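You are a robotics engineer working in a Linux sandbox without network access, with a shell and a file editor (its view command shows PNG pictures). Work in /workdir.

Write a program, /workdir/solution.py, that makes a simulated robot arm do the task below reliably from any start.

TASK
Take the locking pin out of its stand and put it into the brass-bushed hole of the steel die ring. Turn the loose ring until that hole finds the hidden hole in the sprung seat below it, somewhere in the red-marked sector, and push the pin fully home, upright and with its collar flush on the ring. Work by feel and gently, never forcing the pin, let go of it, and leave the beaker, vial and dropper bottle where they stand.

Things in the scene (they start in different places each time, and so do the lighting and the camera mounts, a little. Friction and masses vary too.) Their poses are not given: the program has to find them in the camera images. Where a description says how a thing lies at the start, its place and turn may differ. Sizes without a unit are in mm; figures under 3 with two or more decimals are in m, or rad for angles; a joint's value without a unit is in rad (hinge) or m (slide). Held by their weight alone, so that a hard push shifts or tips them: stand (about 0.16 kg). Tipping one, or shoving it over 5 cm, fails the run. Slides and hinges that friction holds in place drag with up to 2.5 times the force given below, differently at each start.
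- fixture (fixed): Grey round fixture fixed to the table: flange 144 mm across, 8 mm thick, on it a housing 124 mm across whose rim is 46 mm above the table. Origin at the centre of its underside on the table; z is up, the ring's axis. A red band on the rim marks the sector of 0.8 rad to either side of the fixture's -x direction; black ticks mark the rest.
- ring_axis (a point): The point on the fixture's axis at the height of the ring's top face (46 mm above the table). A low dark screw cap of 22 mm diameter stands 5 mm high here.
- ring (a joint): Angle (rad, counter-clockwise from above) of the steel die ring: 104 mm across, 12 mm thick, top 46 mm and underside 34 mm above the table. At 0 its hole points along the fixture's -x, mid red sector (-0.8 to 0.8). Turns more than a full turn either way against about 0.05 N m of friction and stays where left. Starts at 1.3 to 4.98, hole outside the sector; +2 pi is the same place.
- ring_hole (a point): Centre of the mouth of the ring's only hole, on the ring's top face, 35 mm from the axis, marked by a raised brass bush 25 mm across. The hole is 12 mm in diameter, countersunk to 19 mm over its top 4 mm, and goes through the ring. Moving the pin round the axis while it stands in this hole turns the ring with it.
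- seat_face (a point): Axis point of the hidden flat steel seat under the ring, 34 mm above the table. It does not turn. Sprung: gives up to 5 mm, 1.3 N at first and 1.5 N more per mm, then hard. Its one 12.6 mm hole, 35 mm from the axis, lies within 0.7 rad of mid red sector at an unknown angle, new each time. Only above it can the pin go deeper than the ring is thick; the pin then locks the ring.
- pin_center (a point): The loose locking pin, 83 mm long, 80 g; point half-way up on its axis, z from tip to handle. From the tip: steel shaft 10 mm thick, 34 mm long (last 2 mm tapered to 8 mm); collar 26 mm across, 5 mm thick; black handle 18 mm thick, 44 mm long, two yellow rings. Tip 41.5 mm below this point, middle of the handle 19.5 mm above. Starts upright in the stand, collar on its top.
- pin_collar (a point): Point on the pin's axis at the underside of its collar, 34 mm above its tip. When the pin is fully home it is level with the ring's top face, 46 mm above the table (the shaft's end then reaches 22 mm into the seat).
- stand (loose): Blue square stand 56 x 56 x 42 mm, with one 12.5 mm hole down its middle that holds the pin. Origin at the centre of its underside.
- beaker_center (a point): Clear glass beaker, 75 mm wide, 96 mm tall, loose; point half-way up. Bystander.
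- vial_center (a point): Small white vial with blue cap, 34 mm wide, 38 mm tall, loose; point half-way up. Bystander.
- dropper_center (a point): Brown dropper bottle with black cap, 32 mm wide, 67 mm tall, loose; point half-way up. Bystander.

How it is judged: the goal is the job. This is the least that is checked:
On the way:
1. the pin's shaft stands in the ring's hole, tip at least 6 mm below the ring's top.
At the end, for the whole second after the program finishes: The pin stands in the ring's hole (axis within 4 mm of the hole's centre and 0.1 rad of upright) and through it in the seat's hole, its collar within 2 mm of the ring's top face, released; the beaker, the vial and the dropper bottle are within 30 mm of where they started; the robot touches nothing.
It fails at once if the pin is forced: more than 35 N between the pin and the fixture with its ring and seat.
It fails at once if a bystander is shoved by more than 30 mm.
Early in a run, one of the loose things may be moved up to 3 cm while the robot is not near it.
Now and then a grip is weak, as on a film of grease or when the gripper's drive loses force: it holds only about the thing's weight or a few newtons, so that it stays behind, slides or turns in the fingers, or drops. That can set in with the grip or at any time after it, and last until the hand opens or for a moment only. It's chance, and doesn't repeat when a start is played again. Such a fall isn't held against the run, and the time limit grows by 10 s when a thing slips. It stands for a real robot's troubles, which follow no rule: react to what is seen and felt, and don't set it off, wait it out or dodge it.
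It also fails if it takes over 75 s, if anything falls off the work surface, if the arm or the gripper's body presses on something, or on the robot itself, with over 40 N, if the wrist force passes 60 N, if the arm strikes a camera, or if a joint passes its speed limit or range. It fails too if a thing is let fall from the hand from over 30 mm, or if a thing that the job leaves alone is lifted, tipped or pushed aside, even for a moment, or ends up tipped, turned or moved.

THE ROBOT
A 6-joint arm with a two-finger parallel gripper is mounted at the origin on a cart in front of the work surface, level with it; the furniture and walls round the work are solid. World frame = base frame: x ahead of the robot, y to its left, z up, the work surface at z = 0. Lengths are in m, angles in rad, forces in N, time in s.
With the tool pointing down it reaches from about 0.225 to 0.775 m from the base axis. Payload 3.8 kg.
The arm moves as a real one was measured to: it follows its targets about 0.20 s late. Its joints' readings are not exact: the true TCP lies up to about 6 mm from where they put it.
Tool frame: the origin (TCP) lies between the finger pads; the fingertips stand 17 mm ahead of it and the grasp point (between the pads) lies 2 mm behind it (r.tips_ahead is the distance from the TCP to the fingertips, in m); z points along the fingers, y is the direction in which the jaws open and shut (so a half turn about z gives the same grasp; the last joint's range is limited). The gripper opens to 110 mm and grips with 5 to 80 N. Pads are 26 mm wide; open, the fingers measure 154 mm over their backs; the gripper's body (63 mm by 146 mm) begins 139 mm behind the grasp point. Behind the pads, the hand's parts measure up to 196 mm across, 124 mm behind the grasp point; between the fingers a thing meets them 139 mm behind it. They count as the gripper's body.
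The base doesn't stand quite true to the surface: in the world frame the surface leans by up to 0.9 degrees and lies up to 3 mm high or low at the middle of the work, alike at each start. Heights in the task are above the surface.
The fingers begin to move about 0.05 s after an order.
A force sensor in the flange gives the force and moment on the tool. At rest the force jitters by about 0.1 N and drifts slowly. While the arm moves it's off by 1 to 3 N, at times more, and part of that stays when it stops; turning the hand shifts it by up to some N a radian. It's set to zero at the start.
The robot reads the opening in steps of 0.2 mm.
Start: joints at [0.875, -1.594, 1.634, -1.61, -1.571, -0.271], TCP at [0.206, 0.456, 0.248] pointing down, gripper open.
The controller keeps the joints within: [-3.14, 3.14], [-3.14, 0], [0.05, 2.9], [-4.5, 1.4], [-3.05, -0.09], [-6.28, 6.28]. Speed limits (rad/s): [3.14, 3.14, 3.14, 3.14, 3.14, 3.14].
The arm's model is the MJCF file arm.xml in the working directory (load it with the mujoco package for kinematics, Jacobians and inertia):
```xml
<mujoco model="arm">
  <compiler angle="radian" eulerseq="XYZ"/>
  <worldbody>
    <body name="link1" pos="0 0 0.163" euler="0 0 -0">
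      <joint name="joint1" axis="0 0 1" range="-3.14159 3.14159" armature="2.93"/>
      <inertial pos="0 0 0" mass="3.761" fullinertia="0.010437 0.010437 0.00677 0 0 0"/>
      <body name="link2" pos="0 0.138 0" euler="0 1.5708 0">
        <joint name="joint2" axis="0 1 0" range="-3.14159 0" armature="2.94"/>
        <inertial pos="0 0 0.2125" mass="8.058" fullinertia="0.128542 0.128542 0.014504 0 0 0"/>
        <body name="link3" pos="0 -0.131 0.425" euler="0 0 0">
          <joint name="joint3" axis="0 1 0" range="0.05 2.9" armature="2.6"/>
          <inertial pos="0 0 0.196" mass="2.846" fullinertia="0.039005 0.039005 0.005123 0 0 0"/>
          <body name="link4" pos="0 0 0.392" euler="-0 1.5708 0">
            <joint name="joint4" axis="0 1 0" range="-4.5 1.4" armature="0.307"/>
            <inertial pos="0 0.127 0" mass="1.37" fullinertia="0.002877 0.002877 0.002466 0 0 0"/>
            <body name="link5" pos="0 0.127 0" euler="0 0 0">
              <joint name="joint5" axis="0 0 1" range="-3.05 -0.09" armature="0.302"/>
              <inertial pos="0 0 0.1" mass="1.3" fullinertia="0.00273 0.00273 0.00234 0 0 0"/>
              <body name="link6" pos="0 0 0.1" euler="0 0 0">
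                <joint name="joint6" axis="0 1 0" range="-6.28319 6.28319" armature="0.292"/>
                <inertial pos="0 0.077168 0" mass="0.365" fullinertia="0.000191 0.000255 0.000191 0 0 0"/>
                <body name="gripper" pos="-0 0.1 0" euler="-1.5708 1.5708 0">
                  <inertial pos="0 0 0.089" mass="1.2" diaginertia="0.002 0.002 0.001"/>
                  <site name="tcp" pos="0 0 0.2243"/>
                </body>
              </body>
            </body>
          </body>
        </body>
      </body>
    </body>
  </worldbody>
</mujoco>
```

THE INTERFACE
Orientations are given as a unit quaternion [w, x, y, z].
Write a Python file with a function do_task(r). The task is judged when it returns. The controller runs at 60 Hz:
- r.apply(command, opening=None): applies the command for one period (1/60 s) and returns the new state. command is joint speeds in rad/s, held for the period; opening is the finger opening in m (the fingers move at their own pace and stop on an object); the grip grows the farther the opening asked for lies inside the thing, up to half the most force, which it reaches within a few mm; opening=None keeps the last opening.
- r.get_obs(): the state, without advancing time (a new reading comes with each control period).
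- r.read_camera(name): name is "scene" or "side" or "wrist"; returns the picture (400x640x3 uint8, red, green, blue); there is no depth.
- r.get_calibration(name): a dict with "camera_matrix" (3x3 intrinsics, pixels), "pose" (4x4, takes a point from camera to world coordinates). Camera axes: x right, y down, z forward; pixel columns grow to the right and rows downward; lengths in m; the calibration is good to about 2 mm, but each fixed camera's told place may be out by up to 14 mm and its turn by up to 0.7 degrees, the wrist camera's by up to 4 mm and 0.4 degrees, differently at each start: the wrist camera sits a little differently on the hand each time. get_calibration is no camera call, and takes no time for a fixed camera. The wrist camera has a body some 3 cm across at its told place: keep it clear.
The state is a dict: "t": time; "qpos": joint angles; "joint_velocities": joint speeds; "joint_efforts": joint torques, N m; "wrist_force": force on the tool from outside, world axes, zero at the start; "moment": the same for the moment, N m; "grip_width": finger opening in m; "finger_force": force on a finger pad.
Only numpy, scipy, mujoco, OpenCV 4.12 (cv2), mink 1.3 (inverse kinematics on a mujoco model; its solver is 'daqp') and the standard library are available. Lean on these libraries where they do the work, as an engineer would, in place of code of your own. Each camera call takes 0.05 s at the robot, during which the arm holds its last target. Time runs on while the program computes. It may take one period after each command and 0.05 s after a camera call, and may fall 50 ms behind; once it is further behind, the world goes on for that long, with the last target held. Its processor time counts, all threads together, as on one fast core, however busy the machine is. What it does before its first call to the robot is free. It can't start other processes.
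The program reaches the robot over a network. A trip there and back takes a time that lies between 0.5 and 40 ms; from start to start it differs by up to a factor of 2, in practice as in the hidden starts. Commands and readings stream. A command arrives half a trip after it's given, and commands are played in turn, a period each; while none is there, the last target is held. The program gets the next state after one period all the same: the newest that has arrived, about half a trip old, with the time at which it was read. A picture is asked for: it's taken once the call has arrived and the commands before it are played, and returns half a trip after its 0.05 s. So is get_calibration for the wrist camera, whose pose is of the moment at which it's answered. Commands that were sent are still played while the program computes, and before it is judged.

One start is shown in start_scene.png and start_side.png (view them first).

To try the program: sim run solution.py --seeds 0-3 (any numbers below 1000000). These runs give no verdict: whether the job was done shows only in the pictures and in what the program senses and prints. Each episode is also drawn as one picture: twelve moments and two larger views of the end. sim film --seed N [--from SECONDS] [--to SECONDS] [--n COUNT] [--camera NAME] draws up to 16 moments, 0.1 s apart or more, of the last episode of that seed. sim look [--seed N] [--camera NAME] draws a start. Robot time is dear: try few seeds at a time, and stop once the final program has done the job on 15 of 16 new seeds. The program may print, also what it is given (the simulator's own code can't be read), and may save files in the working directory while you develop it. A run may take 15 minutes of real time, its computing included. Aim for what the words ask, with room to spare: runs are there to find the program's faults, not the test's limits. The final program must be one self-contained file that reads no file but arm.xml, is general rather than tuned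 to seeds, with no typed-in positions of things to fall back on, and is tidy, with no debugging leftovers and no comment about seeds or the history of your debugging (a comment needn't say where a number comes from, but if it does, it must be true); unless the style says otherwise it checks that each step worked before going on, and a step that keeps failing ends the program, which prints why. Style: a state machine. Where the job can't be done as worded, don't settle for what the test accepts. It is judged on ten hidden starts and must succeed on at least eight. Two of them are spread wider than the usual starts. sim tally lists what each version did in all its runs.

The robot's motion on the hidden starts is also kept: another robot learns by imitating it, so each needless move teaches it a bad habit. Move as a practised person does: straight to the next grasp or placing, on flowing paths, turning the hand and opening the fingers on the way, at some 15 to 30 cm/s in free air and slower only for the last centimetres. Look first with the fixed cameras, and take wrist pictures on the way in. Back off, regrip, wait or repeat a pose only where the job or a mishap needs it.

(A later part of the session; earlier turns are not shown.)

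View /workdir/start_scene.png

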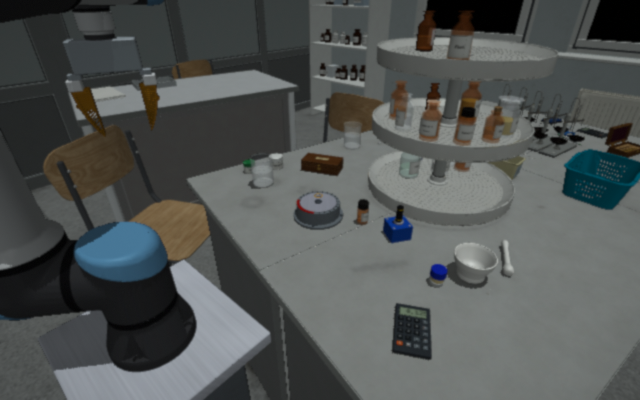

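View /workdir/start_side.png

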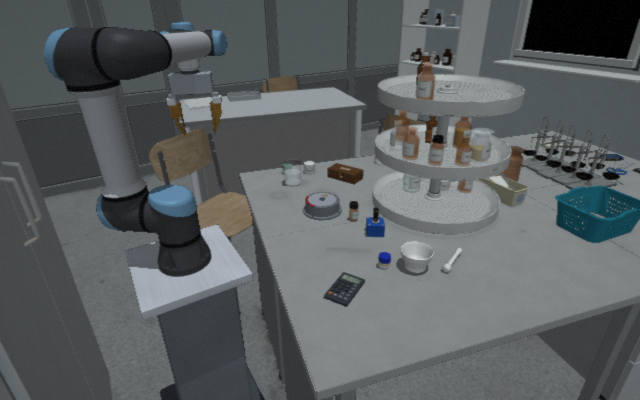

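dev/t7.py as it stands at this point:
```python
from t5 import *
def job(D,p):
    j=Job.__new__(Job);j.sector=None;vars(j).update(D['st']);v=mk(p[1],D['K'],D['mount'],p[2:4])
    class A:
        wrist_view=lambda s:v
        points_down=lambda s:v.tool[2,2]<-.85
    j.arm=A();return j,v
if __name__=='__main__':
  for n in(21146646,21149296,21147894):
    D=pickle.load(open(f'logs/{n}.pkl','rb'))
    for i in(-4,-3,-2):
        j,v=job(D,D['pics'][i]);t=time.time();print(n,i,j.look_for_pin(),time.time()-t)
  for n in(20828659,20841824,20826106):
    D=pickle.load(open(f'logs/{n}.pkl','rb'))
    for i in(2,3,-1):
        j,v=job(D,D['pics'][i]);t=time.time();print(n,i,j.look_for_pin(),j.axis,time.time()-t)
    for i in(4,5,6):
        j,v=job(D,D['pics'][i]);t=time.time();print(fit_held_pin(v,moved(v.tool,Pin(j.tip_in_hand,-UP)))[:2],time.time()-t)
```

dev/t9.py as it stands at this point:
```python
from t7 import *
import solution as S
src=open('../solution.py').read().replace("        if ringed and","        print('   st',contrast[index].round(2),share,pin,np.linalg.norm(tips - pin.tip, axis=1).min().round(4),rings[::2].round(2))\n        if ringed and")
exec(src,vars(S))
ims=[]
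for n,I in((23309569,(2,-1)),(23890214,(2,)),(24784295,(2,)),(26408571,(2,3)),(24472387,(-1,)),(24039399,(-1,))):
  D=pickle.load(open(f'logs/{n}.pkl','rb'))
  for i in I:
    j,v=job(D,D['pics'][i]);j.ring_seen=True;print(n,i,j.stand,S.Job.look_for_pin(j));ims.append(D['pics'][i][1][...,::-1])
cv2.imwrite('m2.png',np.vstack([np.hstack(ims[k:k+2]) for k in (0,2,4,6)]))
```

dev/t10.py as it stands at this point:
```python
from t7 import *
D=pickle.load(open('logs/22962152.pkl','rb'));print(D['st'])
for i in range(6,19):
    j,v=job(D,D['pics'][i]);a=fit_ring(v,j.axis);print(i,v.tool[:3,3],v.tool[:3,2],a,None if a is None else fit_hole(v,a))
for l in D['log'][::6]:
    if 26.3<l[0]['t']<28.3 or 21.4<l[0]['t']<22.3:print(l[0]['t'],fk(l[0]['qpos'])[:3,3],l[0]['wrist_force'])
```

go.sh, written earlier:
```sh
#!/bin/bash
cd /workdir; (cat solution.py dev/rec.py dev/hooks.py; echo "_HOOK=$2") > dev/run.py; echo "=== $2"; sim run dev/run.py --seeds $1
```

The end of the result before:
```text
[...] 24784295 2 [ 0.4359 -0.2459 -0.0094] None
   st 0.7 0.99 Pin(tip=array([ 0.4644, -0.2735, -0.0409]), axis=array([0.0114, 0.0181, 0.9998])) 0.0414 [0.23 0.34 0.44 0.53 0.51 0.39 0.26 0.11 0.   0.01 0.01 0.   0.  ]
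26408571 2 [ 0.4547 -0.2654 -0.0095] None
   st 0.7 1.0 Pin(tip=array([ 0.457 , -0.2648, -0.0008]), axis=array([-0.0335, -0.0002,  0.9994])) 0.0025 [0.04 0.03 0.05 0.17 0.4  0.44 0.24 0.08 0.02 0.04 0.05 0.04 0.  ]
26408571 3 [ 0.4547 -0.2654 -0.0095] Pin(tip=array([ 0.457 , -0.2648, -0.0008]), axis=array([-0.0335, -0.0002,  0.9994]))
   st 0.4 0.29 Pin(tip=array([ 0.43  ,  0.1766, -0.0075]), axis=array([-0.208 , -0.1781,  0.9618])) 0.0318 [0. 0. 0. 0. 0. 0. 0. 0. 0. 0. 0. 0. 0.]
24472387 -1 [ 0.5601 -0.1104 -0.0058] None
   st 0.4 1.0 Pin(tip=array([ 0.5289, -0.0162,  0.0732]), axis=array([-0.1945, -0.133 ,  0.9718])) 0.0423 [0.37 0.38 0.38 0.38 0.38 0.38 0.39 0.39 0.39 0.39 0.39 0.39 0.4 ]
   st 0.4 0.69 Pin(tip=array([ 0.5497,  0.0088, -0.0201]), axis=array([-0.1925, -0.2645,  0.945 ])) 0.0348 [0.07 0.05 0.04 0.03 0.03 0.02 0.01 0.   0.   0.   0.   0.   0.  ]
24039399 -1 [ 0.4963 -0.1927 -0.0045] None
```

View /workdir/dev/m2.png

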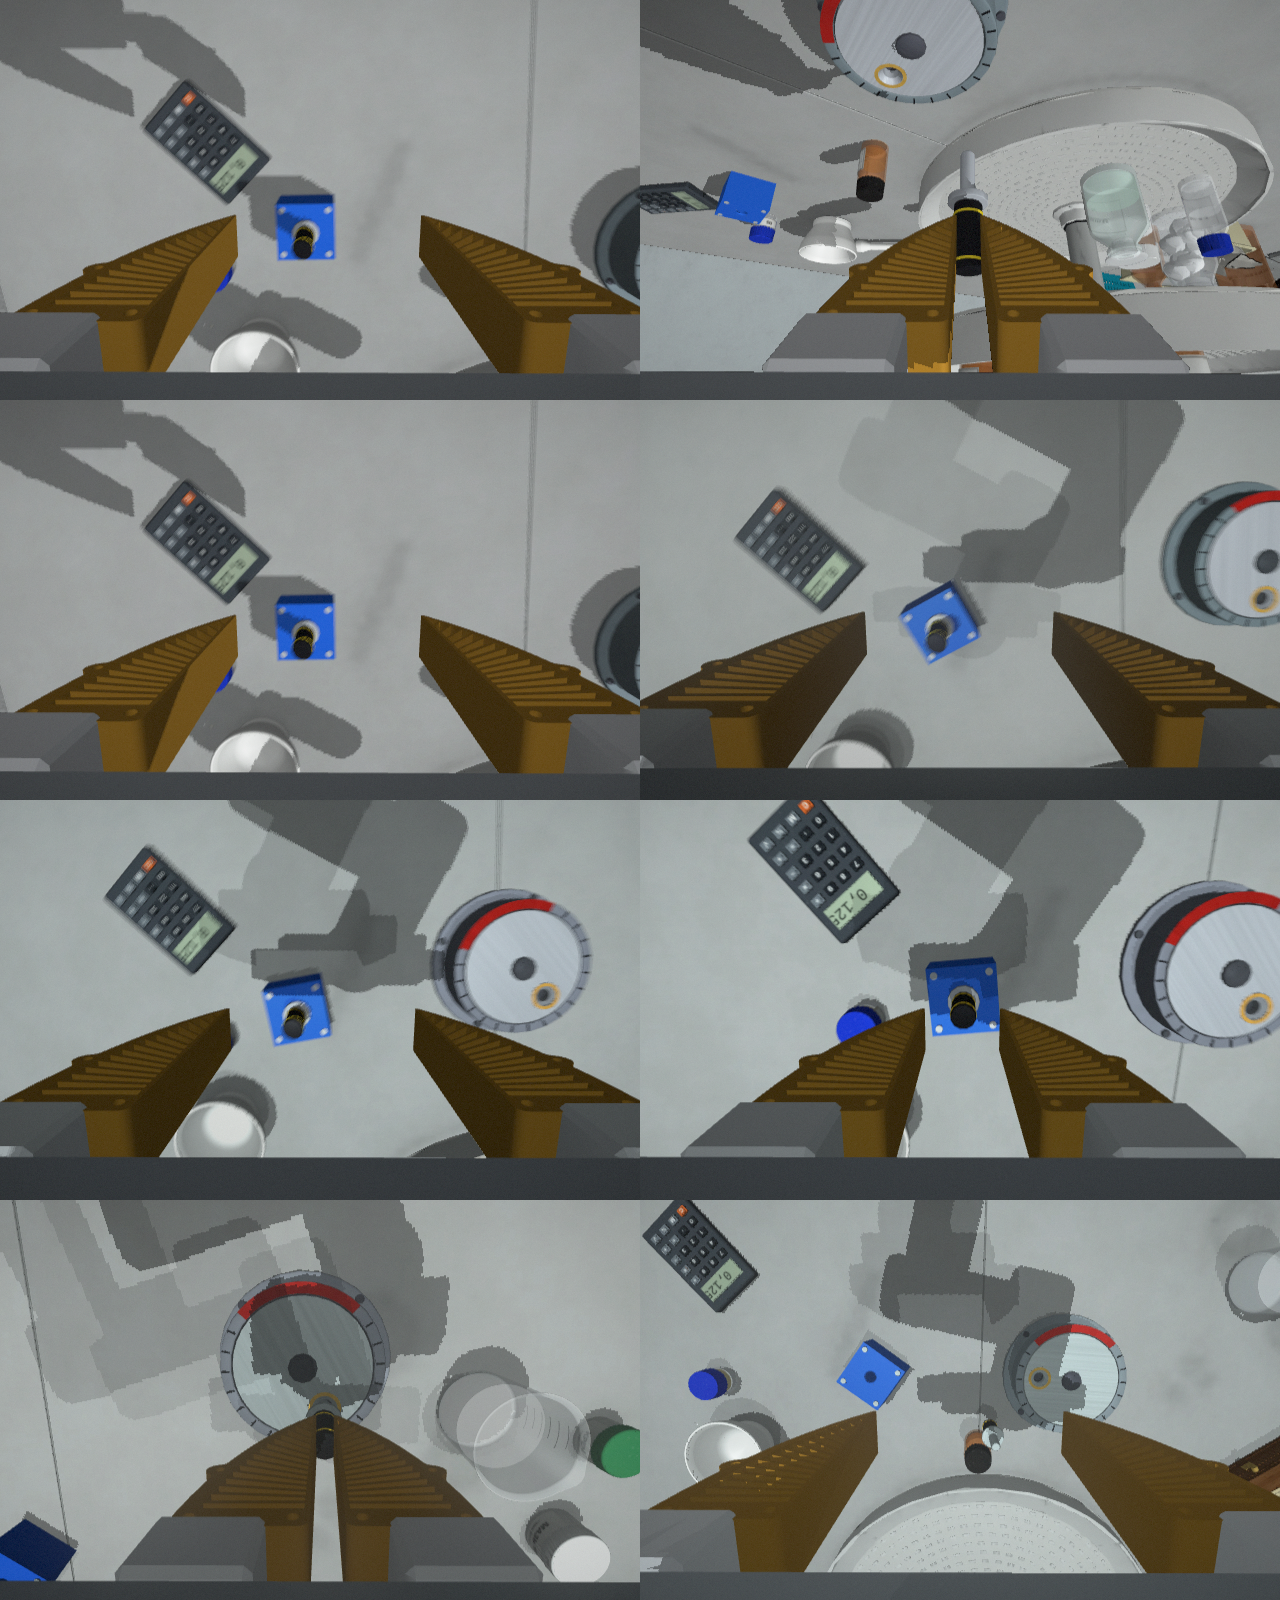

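```bash
cd /workdir/dev && ./go.sh 120 "drop('carry',.45,.25)"
```

```text
=== drop('carry',.45,.25)
seed 120: ran (74.44 s, 1.26 s of it while the program computed)
  peaks (forces smoothed over 0.04 s; joint_speed as a share of its limit): {'wrist_N': 14.51, 'joint_speed': 0.61}
  printed:
      0.0 s  survey
      0.0 s  reach
      3.4 s  descend
      4.7 s  grasp
      5.0 s  lift
      5.4 s  carry
             the pin slipped out of the fingers
      6.3 s  let_go
      7.2 s  inspect
      7.2 s  approach
      9.2 s  pick_up
     16.5 s  lay_on_ring
     20.2 s  stand_up
     26.5 s  gauge
             the pin's tip has shifted by 2 mm
             the pin's tip has shifted by 3 mm
     30.3 s  carry
     31.1 s  insert
             the pin does not enter the hole
     34.2 s  gauge
             the pin's tip has shifted by 1 mm
     37.7 s  carry
     38.3 s  insert
             the pin does not enter the hole
     41.5 s  gauge
             the pin's tip has shifted by 1 mm
     45.0 s  carry
     45.5 s  insert
             the pin does not enter the hole
     48.7 s  gauge
             the pin's tip has shifted by 1 mm
     52.2 s  carry
     52.8 s  insert
             the pin does not enter the hole
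     56.1 s  gauge
             the pin's tip has shifted by 2 mm
     59.6 s  carry
             the pin's tip has shifted by 2 mm
     60.3 s  insert
     62.4 s  press
     62.7 s  search
             the pin's tip has shifted by 9 mm
     63.9 s  ease_off
     64.6 s  regrip
     64.8 s  grasp
             the grip is not firm
     65.7 s  let_go
     66.7 s  inspect
     68.9 s  approach
     70.7 s  pick_up
    stopped: test over
    dev/logs/26933523.pkl
seed 120 drawn, picture: /workdir/pics/film_38_120.png
1 run
```

```bash
cd /workdir/dev && cat > t9.py <<'EOF'
from t7 import *
D=pickle.load(open(f'logs/26933523.pkl','rb'));print(D['st'])
ims=[]
for i,p in enumerate(D['pics']):
    if p[0]!='wrist':continue
    j,v=job(D,p);t=p[2]['t']
    h=fit_hole(v,j.axis);print(i,round(t,1),v.tool[:3,3],v.tool[:3,2],fit_ring(v,j.axis),h)
    if 26<t<38.5 or 60<t<66:
        im=p[1][...,::-1].copy()
        for P in (j.axis+.0525*heading(np.arange(40)*np.pi/20),)+(() if h is None else (h+.0112*heading(np.arange(12)*np.pi/6),)):
            for q in v.project(P): cv2.circle(im,tuple(np.round(q).astype(int)),1,(0,255,0),-1)
        cv2.putText(im,f'{i} {t:.1f}',(5,20),0,.7,(0,0,255),2);ims.append(im[:330,100:540])
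while len(ims)%4:ims.append(ims[0]*0)
cv2.imwrite('m2.png',np.vstack([np.hstack(ims[k:k+4]) for k in range(0,len(ims),4)]))
EOF
python t9.py; python pl.py 26933523:27:35
```

View /workdir/dev/m2.png

View /workdir/dev/m.png

```text
{'stand': array([ 0.4546, -0.2652, -0.0094]), 'axis': array([ 0.4742, -0.0549,  0.0418]), 'hole': array([ 0.5057, -0.0399,  0.0418]), 'sector': np.float64(-2.975786374650332), 'ring_seen': True, 'way': np.float64(1.0)}
1 0.1 [0.2061 0.4556 0.2481] [-0. -0. -1.] None None
2 3.3 [ 0.4391 -0.2358  0.1841] [-0.0002  0.0001 -1.    ] None [ 0.5042 -0.0396  0.0418]
3 4.1 [ 0.4547 -0.2655  0.1307] [ 0.0003 -0.0002 -1.    ] [ 0.473  -0.0547  0.0414] [ 0.5041 -0.0394  0.0418]
4 7.2 [ 0.4895 -0.1199  0.1802] [ 0.0002 -0.     -1.    ] [ 0.4725 -0.0551  0.0427] [ 0.5043 -0.0399  0.0418]
5 9.2 [ 0.4739 -0.1525  0.1653] [-0.      0.0001 -1.    ] [ 0.473  -0.0574  0.0439] [ 0.5048 -0.041   0.0418]
6 17.5 [ 0.4445 -0.052   0.1648] [ 0.0001  0.0001 -1.    ] [ 0.474  -0.0561  0.0417] [ 0.5054 -0.041   0.0418]
7 26.5 [ 0.443  -0.0381  0.1649] [ 0.1114 -0.6981 -0.7072] [ 0.4741 -0.0561  0.0413] [ 0.5056 -0.0404  0.0418]
8 29.9 [ 0.4625 -0.0142  0.1105] [ 0.1214 -0.7566 -0.6425] [ 0.4751 -0.0539  0.0436] [ 0.5064 -0.0406  0.0418]
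9 30.0 [ 0.4625 -0.0141  0.1106] [ 0.1213 -0.7565 -0.6427] [ 0.4751 -0.0542  0.0435] [ 0.5064 -0.0406  0.0418]
10 30.3 [ 0.4623 -0.014   0.1269] [ 0.12   -0.7562 -0.6433] [0.463  0.0069 0.0558] [ 0.5069 -0.0425  0.0418]
11 31.0 [ 0.4891 -0.0236  0.1708] [ 0.1291 -0.8107 -0.5711] [ 0.4758 -0.055   0.0454] [ 0.5077 -0.0436  0.0418]
12 34.2 [ 0.5058 -0.0294  0.1197] [ 0.1334 -0.8394 -0.5269] None [ 0.5069 -0.0425  0.0418]
13 37.3 [ 0.4641 -0.0127  0.1088] [ 0.1346 -0.8397 -0.526 ] None [ 0.5066 -0.0406  0.0418]
14 37.3 [ 0.4641 -0.0127  0.1088] [ 0.1345 -0.8396 -0.5262] None [ 0.5066 -0.0406  0.0418]
15 37.7 [ 0.4639 -0.0126  0.1251] [ 0.1333 -0.8395 -0.5268] None [ 0.5075 -0.0433  0.0418]
16 38.2 [ 0.49   -0.0224  0.1695] [ 0.1368 -0.8553 -0.4997] None [ 0.5081 -0.0442  0.0418]
17 41.5 [ 0.5061 -0.0298  0.1193] [ 0.1375 -0.8643 -0.4839] None [ 0.5071 -0.0425  0.0418]
18 44.5 [ 0.4642 -0.0125  0.1078] [ 0.1386 -0.8646 -0.483 ] None [ 0.5068 -0.0406  0.0418]
19 44.6 [ 0.4641 -0.0125  0.1079] [ 0.1384 -0.8645 -0.4832] None [ 0.5068 -0.0406  0.0418]
20 45.0 [ 0.464  -0.0124  0.1242] [ 0.1373 -0.8643 -0.4838] None [ 0.5075 -0.044   0.0418]
21 45.5 [ 0.4902 -0.0227  0.1685] [ 0.1406 -0.879  -0.4557] None [ 0.5085 -0.0444  0.0418]
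22 48.7 [ 0.5065 -0.0297  0.1184] [ 0.1411 -0.8872 -0.4392] None [ 0.5073 -0.0429  0.0418]
23 51.8 [ 0.4644 -0.0123  0.1067] [ 0.1422 -0.8875 -0.4384] None [ 0.5068 -0.0406  0.0418]
24 51.9 [ 0.4643 -0.0123  0.1068] [ 0.142  -0.8874 -0.4386] None [ 0.5068 -0.0406  0.0418]
25 52.2 [ 0.4642 -0.0123  0.1231] [ 0.141  -0.8873 -0.4391] None [ 0.5077 -0.0442  0.0418]
26 52.8 [ 0.4904 -0.0224  0.1673] [ 0.1446 -0.9041 -0.4021] None [ 0.5085 -0.045   0.0418]
27 56.1 [ 0.5065 -0.0301  0.1167] [ 0.1453 -0.9133 -0.3804] None [ 0.5073 -0.0435  0.0418]
28 59.2 [ 0.4646 -0.0122  0.105 ] [ 0.1464 -0.9135 -0.3796] None [ 0.5066 -0.0408  0.0418]
29 59.3 [ 0.4646 -0.0122  0.1051] [ 0.1463 -0.9134 -0.3798] None [ 0.507  -0.0404  0.0418]
30 59.6 [ 0.4644 -0.0122  0.1214] [ 0.1452 -0.9134 -0.3803] None None
31 60.2 [ 0.4904 -0.0226  0.1679] [ 0.1496 -0.9418 -0.3011] None [ 0.5087 -0.045   0.0418]
32 63.8 [ 0.4877 -0.0094  0.0994] [ 0.1533 -0.9544 -0.2561] None [ 0.5068 -0.0406  0.0418]
33 64.1 [ 0.485  -0.0082  0.0997] [ 0.1531 -0.9544 -0.2563] None [ 0.5075 -0.0411  0.0418]
34 66.7 [ 0.4859 -0.0084  0.1603] [ 0.1526 -0.9543 -0.2571] None [ 0.5071 -0.0423  0.0418]
35 68.9 [ 0.4856 -0.0088  0.2582] [ 0.0025 -0.0217 -0.9998] [ 0.4719 -0.0553  0.0436] [ 0.5036 -0.0404  0.0418]
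36 70.6 [0.4732 0.0706 0.1663] [-0.0003  0.0001 -1.    ] [ 0.4742 -0.0549  0.0418] [ 0.5057 -0.0399  0.0418]
```

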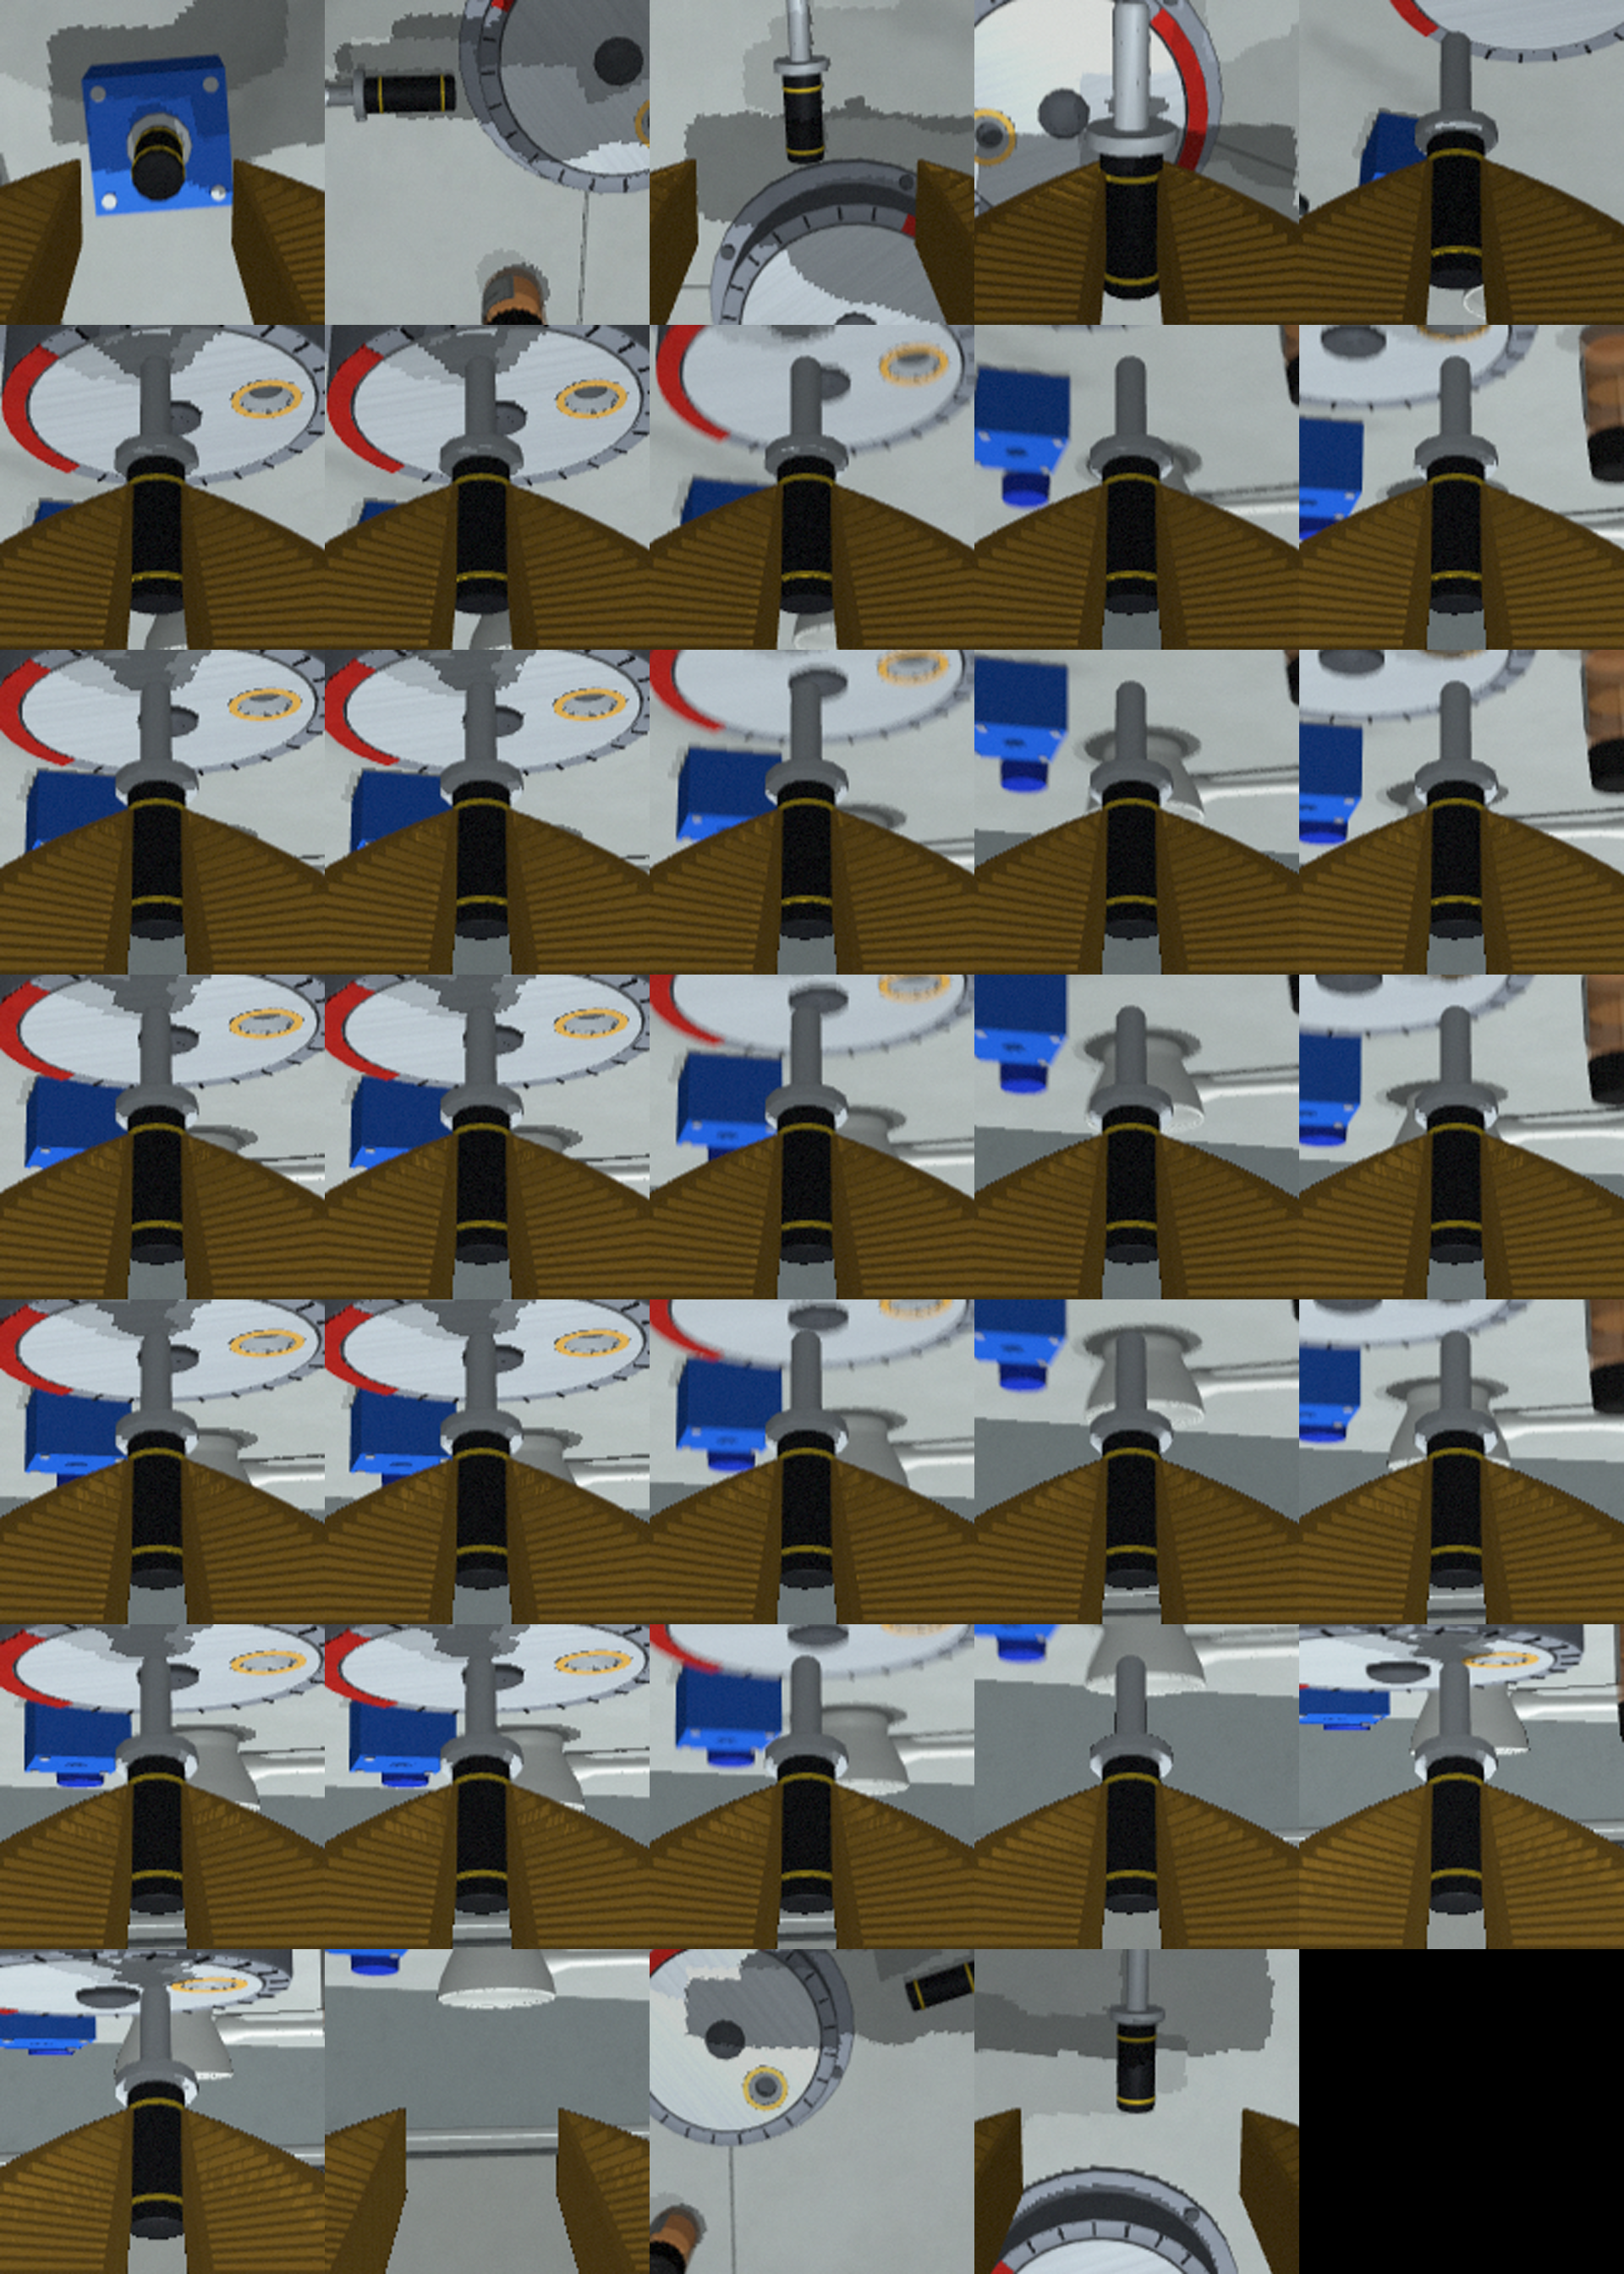

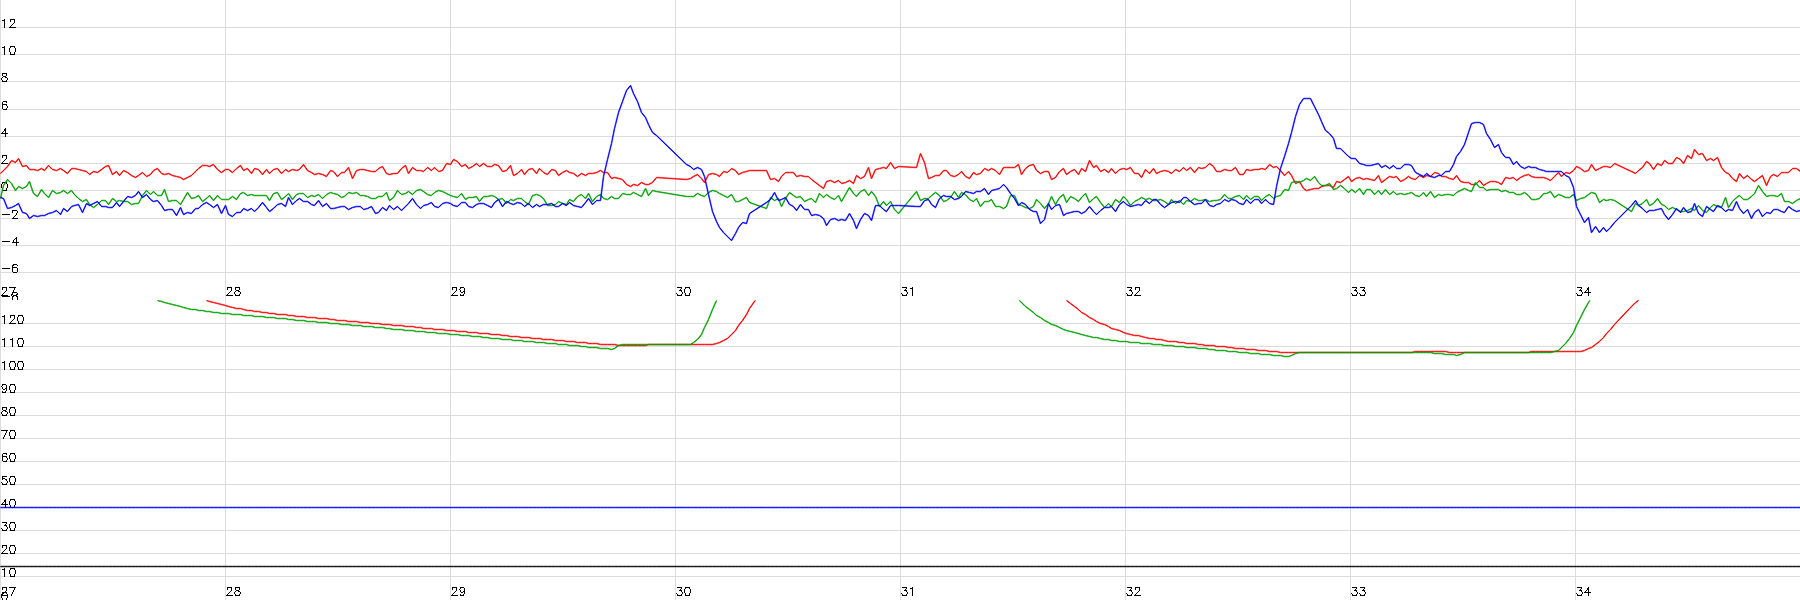

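```bash
cd /workdir/dev && cat > t9.py <<'EOF'
from t7 import *
import sys
n=sys.argv[1];I=eval(sys.argv[2])
D=pickle.load(open(f'logs/{n}.pkl','rb'))
ims=[]
# nominal held pin for the leaning grip
ax=-np.array([-np.sin(np.radians(50)),0,np.cos(np.radians(50))])
for i in I:
    j,v=job(D,D['pics'][i]);R=v.tool[:3,:3]
    if i==I[0]:
        a=R.T@UP;a=np.array([np.sign(a[0])*np.sin(np.radians(50)),0,-np.cos(np.radians(50))]);perp=np.array([a[2],0,-a[0]]);perp*=np.sign(perp[2])
        held=Pin(.012*perp-.07*a,a);print(held)
    pin=moved(v.tool,held);r=fit_held_pin(v,pin,0.)
    print(i,pin.tip,pin.axis,r and (round(r[0],4),r[2].tip),'plane',r and v.on_plane([v.project(r[2].tip)],j.axis[2])[0],'eye',v.pose[:3,3],'hole',fit_hole(v,j.axis))
    im=cv2.resize(D['pics'][i][1][...,::-1],None,fx=3,fy=3,interpolation=cv2.INTER_CUBIC)
    for P,c in((pin,(0,0,255)),(r[2],(0,255,0))):
      for q in v.project(np.vstack([cylinder(P,0,0,.004)[::3],cylinder(P,SHAFT,SHAFT,.013)[:24:2],cylinder(P,.083,.083,.009)[:24:2],P.tip[None]])): cv2.circle(im,tuple(np.round(q*3+1).astype(int)),1,c,-1)
    ims.append(im[420:900,800:1240])
cv2.imwrite('m2.png',np.hstack(ims))
EOF
python t9.py 26933523 8,13,18,28
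```

View /workdir/dev/m2.png

```text
Pin(tip=array([-0.0459, -0.    ,  0.0542]), axis=array([ 0.766 ,  0.    , -0.6428]))
8 [ 0.4645 -0.026   0.0405] [-0.0007  0.0003  1.    ] (np.float64(0.0004), array([ 0.4645, -0.026 ,  0.0401])) plane [ 0.4641 -0.0237  0.0418] eye [0.4311 0.1835 0.1919] hole [ 0.5064 -0.0406  0.0418]
13 [ 0.4676 -0.0344  0.0412] [-0.0232  0.1418  0.9896] (np.float64(0.0), array([ 0.4676, -0.0344,  0.0412])) plane [ 0.4674 -0.0332  0.0418] eye [0.4311 0.1945 0.1606] hole [ 0.5066 -0.0406  0.0418]
18 [ 0.4682 -0.0375  0.0415] [-0.0309  0.1903  0.9812] (np.float64(0.0), array([ 0.4682, -0.0375,  0.0415])) plane [ 0.4681 -0.0367  0.0418] eye [0.4308 0.197  0.1492] hole [ 0.5068 -0.0406  0.0418]
28 [ 0.4698 -0.0445  0.042 ] [-0.0483  0.3     0.9527] (np.float64(0.0), array([ 0.4698, -0.0445,  0.042 ])) plane [ 0.4699 -0.045   0.0418] eye [0.4307 0.2006 0.1218] hole [ 0.5066 -0.0408  0.0418]
```

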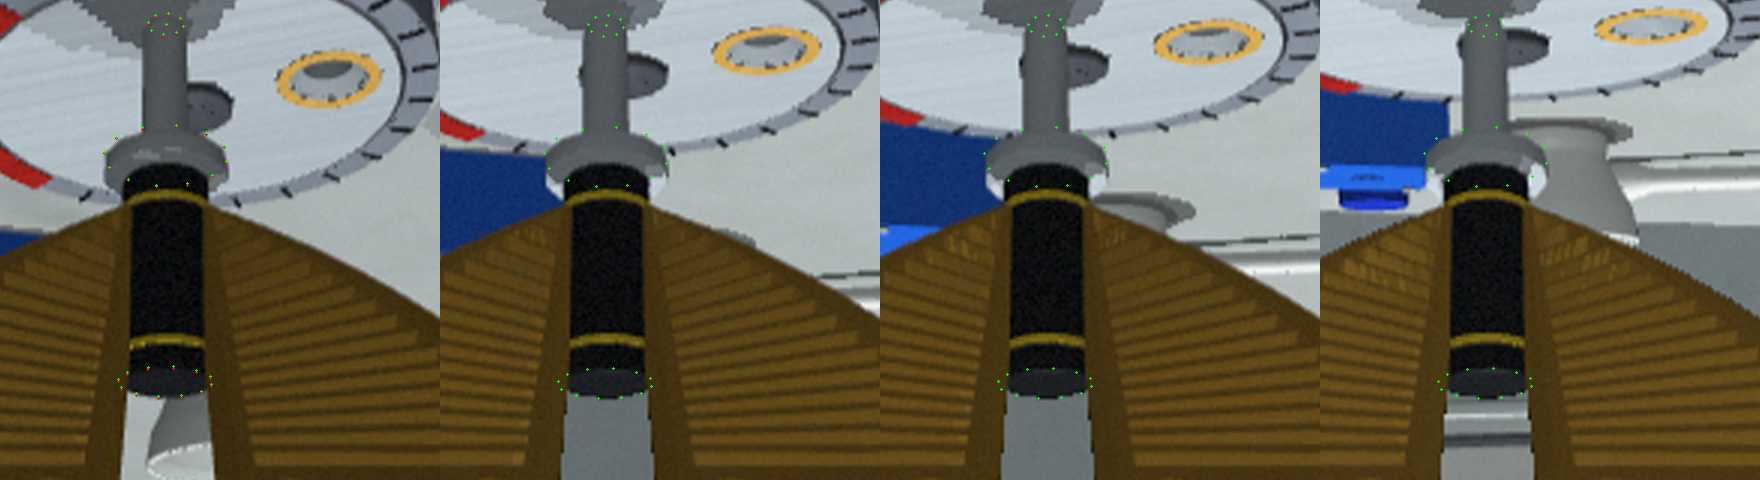

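```bash
cd /workdir/dev && cat > t10.py <<'EOF'
from t7 import *
ims=[]
for n in (22962152,23309569,23890214,25896064,26408571,26560727,26933523):
  D=pickle.load(open(f'logs/{n}.pkl','rb'));print(n,D['st']['axis'])
  k=0;axis=None
  for i,p in enumerate(D['pics']):
    if p[0]!='wrist':continue
    j,v=job(D,p);R=v.tool[:3,:3]
    if R[2,2]<-.95:
        a=fit_ring(v,j.axis if axis is None else axis)
        if a is not None: axis=a;h0=fit_hole(v,a)
        continue
    if p[2]['grip_width']>.02 or axis is None:continue
    a=R.T@UP;a=np.array([np.sign(a[0])*np.sin(np.radians(50)),0,-np.cos(np.radians(50))]);perp=np.array([a[2],0,-a[0]]);perp*=np.sign(perp[2])
    held=Pin(.012*perp-.07*a,a)
    pin=moved(v.tool,held);r=fit_held_pin(v,pin,0.);h=fit_hole(v,axis)
    print(' ',i,round(p[2]['t'],1),'tilt',np.degrees(np.arccos(-R[2,2])).round(1),'tip-hole',None if h0 is None else pin.tip-h0,'slide',r and round(r[0],4),'dhole',None if h is None or h0 is None else h-h0,'v',np.abs(p[2]['joint_velocities']).max().round(2))
    k+=1
    if k in (1,4):
      im=cv2.resize(p[1][...,::-1],None,fx=3,fy=3,interpolation=cv2.INTER_CUBIC)
      for P,c in((pin,(0,0,255)),)+(((r[2],(0,255,0)),) if r else ()):
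        for q in v.project(np.vstack([cylinder(P,0,0,.004)[::3],cylinder(P,SHAFT,SHAFT,.013)[:24:2],cylinder(P,.083,.083,.009)[:24:2],P.tip[None]])): cv2.circle(im,tuple(np.round(q*3+1).astype(int)),1,c,-1)
      cv2.putText(im,f'{n%1000} {i}',(850,420),0,.7,(0,0,255),2);ims.append(im[390:900,840:1100])
while len(ims)%7:ims.append(ims[0]*0)
cv2.imwrite('m2.png',np.vstack([np.hstack(ims[k:k+7]) for k in range(0,len(ims),7)]))
EOF
python t10.py
```

View /workdir/dev/m2.png

```text
22962152 [0.4605 0.1375 0.0447]
  7 24.4 tilt 45.0 tip-hole [ 0.008  -0.0267  0.0624] slide 0.0016 dhole [-0.0002  0.0004  0.    ] v 1.79
  8 24.9 tilt 45.9 tip-hole [-0.0057 -0.0071  0.0652] slide 0.002 dhole [-0.0004 -0.0002  0.    ] v 0.82
  9 28.5 tilt 46.5 tip-hole [-0.0023  0.0041  0.0166] slide 0.0016 dhole [ 0.0004 -0.0011  0.    ] v 0.42
  10 29.0 tilt 46.5 tip-hole [-0.0025  0.0043  0.0542] slide 0.0016 dhole [ 0.0004 -0.001   0.    ] v 0.3
  11 32.8 tilt 46.5 tip-hole [-0.0023  0.0038  0.0153] slide 0.0016 dhole [-0.0004  0.0002  0.    ] v 0.42
  12 33.2 tilt 46.5 tip-hole [-0.0026  0.004   0.0533] slide 0.0016 dhole [0.0002 0.0002 0.    ] v 0.3
  13 36.9 tilt 46.5 tip-hole [-0.0022  0.004   0.0154] slide 0.0016 dhole [-0.0004  0.0002  0.    ] v 0.43
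  14 37.3 tilt 46.5 tip-hole [-0.0024  0.0041  0.0542] slide 0.0016 dhole [ 0.0004 -0.0008  0.    ] v 0.3
  15 41.1 tilt 46.5 tip-hole [-0.0023  0.0038  0.0166] slide 0.0016 dhole [ 0.0002 -0.0009  0.    ] v 0.42
  16 41.5 tilt 46.5 tip-hole [-0.0025  0.004   0.0542] slide 0.0016 dhole [ 0.0002 -0.001   0.    ] v 0.3
  17 45.3 tilt 46.5 tip-hole [-0.0017  0.004   0.0153] slide 0.0016 dhole [0.     0.0002 0.    ] v 0.42
  18 45.7 tilt 46.5 tip-hole [-0.0019  0.0042  0.0532] slide 0.0016 dhole [ 0.     -0.0002  0.    ] v 0.3
  19 46.4 tilt 46.5 tip-hole [ 0.0416 -0.0345  0.0738] slide 0.0016 dhole [ 0.     -0.0008  0.    ] v 0.24
  20 46.9 tilt 46.5 tip-hole [ 0.0483 -0.0409  0.074 ] slide 0.0016 dhole [ 0.     -0.0008  0.    ] v 0.0
  21 47.5 tilt 46.5 tip-hole [ 0.0484 -0.0409  0.074 ] slide 0.0016 dhole [-0.     -0.0007  0.    ] v 0.0
23309569 [0.5711 0.0634 0.0434]
  7 21.9 tilt 45.0 tip-hole [-0.0029  0.0346  0.0611] slide 0.0016 dhole [-0.0002  0.0014  0.    ] v 1.79
  8 22.4 tilt 48.5 tip-hole [0.0014 0.0148 0.0672] slide 0.002 dhole [-0.0002 -0.0006  0.    ] v 0.74
  9 23.1 tilt 50.0 tip-hole [0.0462 0.0218 0.0744] slide 0.0016 dhole [0.0002 0.0012 0.    ] v 0.24
  10 23.7 tilt 50.0 tip-hole [0.054  0.0254 0.0743] slide 0.0016 dhole [0.     0.0008 0.    ] v 0.0
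  11 24.2 tilt 50.0 tip-hole [0.054  0.0254 0.0743] slide 0.0016 dhole [0.     0.0008 0.    ] v 0.0
23890214 [0.5705 0.0651 0.0414]
  7 22.6 tilt 45.0 tip-hole [0.0243 0.0601 0.0481] slide 0.0016 dhole [0.0004 0.0012 0.    ] v 0.35
  8 23.1 tilt 48.5 tip-hole [0.0081 0.0172 0.0669] slide 0.0016 dhole [-0.0008 -0.0017  0.    ] v 0.34
  9 26.7 tilt 50.0 tip-hole [-0.0037 -0.0002 -0.016 ] slide 0.002 dhole [-0.0021  0.0043  0.    ] v 0.05
  10 27.0 tilt 50.0 tip-hole [-0.0058  0.0007 -0.0157] slide 0.0016 dhole [-0.0061  0.0044  0.    ] v 0.01
25896064 [0.4302 0.1155 0.0456]
  12 31.2 tilt 45.0 tip-hole [-0.0676 -0.008   0.0517] slide None dhole [-0.0004 -0.002   0.    ] v 0.35
  13 31.8 tilt 48.4 tip-hole [-0.0212 -0.0028  0.0662] slide None dhole [-0.0002 -0.0024  0.    ] v 0.35
  14 35.4 tilt 50.0 tip-hole [-0.0005 -0.0011 -0.0005] slide None dhole [ 0.0022 -0.0024  0.    ] v 0.01
  19 56.8 tilt 45.0 tip-hole [-0.065  -0.0065  0.0521] slide 0.0008 dhole [ 0.0002 -0.0026  0.    ] v 0.35
  20 57.3 tilt 48.4 tip-hole [-0.0215 -0.0031  0.0681] slide 0.0008 dhole [-0.0006 -0.0032  0.    ] v 0.35
  21 67.7 tilt 50.0 tip-hole [-0.0642  0.0104 -0.0142] slide None dhole [-0.0633 -0.0003  0.    ] v 0.03
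26408571 [0.4696 0.0195 0.0656]
26560727 [0.4604 0.1373 0.0432]
  7 23.6 tilt 45.0 tip-hole [-0.0318 -0.0368  0.0501] slide 0.0 dhole [-0.0008  0.0003  0.    ] v 0.36
  8 26.7 tilt 50.0 tip-hole [-0.0281 -0.0324 -0.0017] slide 0.0008 dhole [-0.0006  0.001   0.    ] v 0.01
  9 26.7 tilt 50.0 tip-hole [-0.0282 -0.0324 -0.0017] slide 0.0008 dhole [-0.0006  0.001   0.    ] v 0.01
  10 27.1 tilt 50.0 tip-hole [-0.0284 -0.0323  0.0158] slide 0.0004 dhole [ 0.0004 -0.0003  0.    ] v 0.46
  11 27.6 tilt 52.3 tip-hole [-0.0076 -0.0137  0.0615] slide 0.0008 dhole [ 0.     -0.0002  0.    ] v 0.42
  12 33.9 tilt 53.6 tip-hole [-0.0299 -0.0408 -0.0161] slide 0.0 dhole [-0.0317 -0.0374  0.    ] v 0.04
26933523 [ 0.4742 -0.0549  0.0418]
  7 26.5 tilt 45.0 tip-hole [-0.0634 -0.0033  0.0525] slide 0.0008 dhole [0.0002 0.0004 0.    ] v 0.35
  8 29.9 tilt 50.0 tip-hole [-0.041   0.0149 -0.0011] slide 0.0004 dhole [0.001  0.0002 0.    ] v 0.01
  9 30.0 tilt 50.0 tip-hole [-0.0411  0.0149 -0.0011] slide 0.0004 dhole [0.001 0.    0.   ] v 0.0
  10 30.3 tilt 50.0 tip-hole [-0.0413  0.0151  0.0152] slide 0.0004 dhole [ 0.0016 -0.0018  0.    ] v 0.44
  11 31.0 tilt 55.2 tip-hole [-0.0135 -0.0008  0.0605] slide 0.0 dhole [ 0.0022 -0.003   0.    ] v 0.31
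  12 34.2 tilt 58.2 tip-hole [ 0.0037 -0.0101  0.0105] slide 0.0 dhole [ 0.0014 -0.0018  0.    ] v 0.31
  13 37.3 tilt 58.3 tip-hole [-0.0378  0.0066 -0.0004] slide 0.0 dhole [ 0.0011 -0.0001  0.    ] v 0.01
  14 37.3 tilt 58.2 tip-hole [-0.0379  0.0066 -0.0004] slide 0.0 dhole [0.0013 0.0001 0.    ] v 0.01
  15 37.7 tilt 58.2 tip-hole [-0.0382  0.0067  0.0159] slide 0.0 dhole [ 0.0022 -0.0026  0.    ] v 0.44
  16 38.2 tilt 60.0 tip-hole [-0.0116 -0.0052  0.061 ] slide 0.0 dhole [ 0.0026 -0.0035  0.    ] v 0.28
  17 41.5 tilt 61.1 tip-hole [ 0.0045 -0.0138  0.0113] slide 0.0 dhole [ 0.0018 -0.002   0.    ] v 0.31
  18 44.5 tilt 61.1 tip-hole [-0.0373  0.0034 -0.0002] slide 0.0 dhole [ 0.0013 -0.0001  0.    ] v 0.01
  19 44.6 tilt 61.1 tip-hole [-0.0373  0.0035 -0.0001] slide 0.0 dhole [ 0.0013 -0.0003  0.    ] v 0.01
  20 45.0 tilt 61.1 tip-hole [-0.0376  0.0036  0.0162] slide 0.0 dhole [ 0.002  -0.0032  0.    ] v 0.43
  21 45.5 tilt 62.9 tip-hole [-0.011  -0.0087  0.0613] slide 0.0 dhole [ 0.003  -0.0037  0.    ] v 0.27
  22 48.7 tilt 63.9 tip-hole [ 0.0055 -0.017   0.0117] slide 0.0 dhole [ 0.002  -0.0024  0.    ] v 0.31
  23 51.8 tilt 64.0 tip-hole [-0.0366  0.0004  0.    ] slide 0.0004 dhole [ 0.0013 -0.0001  0.    ] v 0.01
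  24 51.9 tilt 64.0 tip-hole [-0.0366  0.0004  0.0001] slide 0.0 dhole [ 0.0013 -0.0001  0.    ] v 0.01
  25 52.2 tilt 64.0 tip-hole [-0.0369  0.0005  0.0164] slide 0.0 dhole [ 0.0024 -0.0031  0.    ] v 0.43
  26 52.8 tilt 66.3 tip-hole [-0.0102 -0.0122  0.0618] slide 0.0 dhole [ 0.003  -0.0043  0.    ] v 0.26
  27 56.1 tilt 67.6 tip-hole [ 0.0061 -0.0214  0.012 ] slide 0.0004 dhole [ 0.0018 -0.003   0.    ] v 0.3
  28 59.2 tilt 67.7 tip-hole [-0.0357 -0.0036  0.0003] slide 0.0 dhole [ 0.0013 -0.0003  0.    ] v 0.01
  29 59.3 tilt 67.7 tip-hole [-0.0357 -0.0036  0.0004] slide 0.0 dhole [ 0.0015 -0.0001  0.    ] v 0.01
  30 59.6 tilt 67.6 tip-hole [-0.036  -0.0035  0.0167] slide 0.0 dhole None v 0.42
  31 60.2 tilt 72.5 tip-hole [-0.0092 -0.0191  0.0661] slide 0.0 dhole [ 0.0032 -0.0043  0.    ] v 0.32
  32 63.8 tilt 75.2 tip-hole [-0.0113 -0.0086 -0.0006] slide 0.0008 dhole [ 0.0017 -0.0007  0.    ] v 0.16
  33 64.1 tilt 75.2 tip-hole [-0.0141 -0.0073 -0.0002] slide 0.0008 dhole [ 0.0023 -0.0009  0.    ] v 0.03
```

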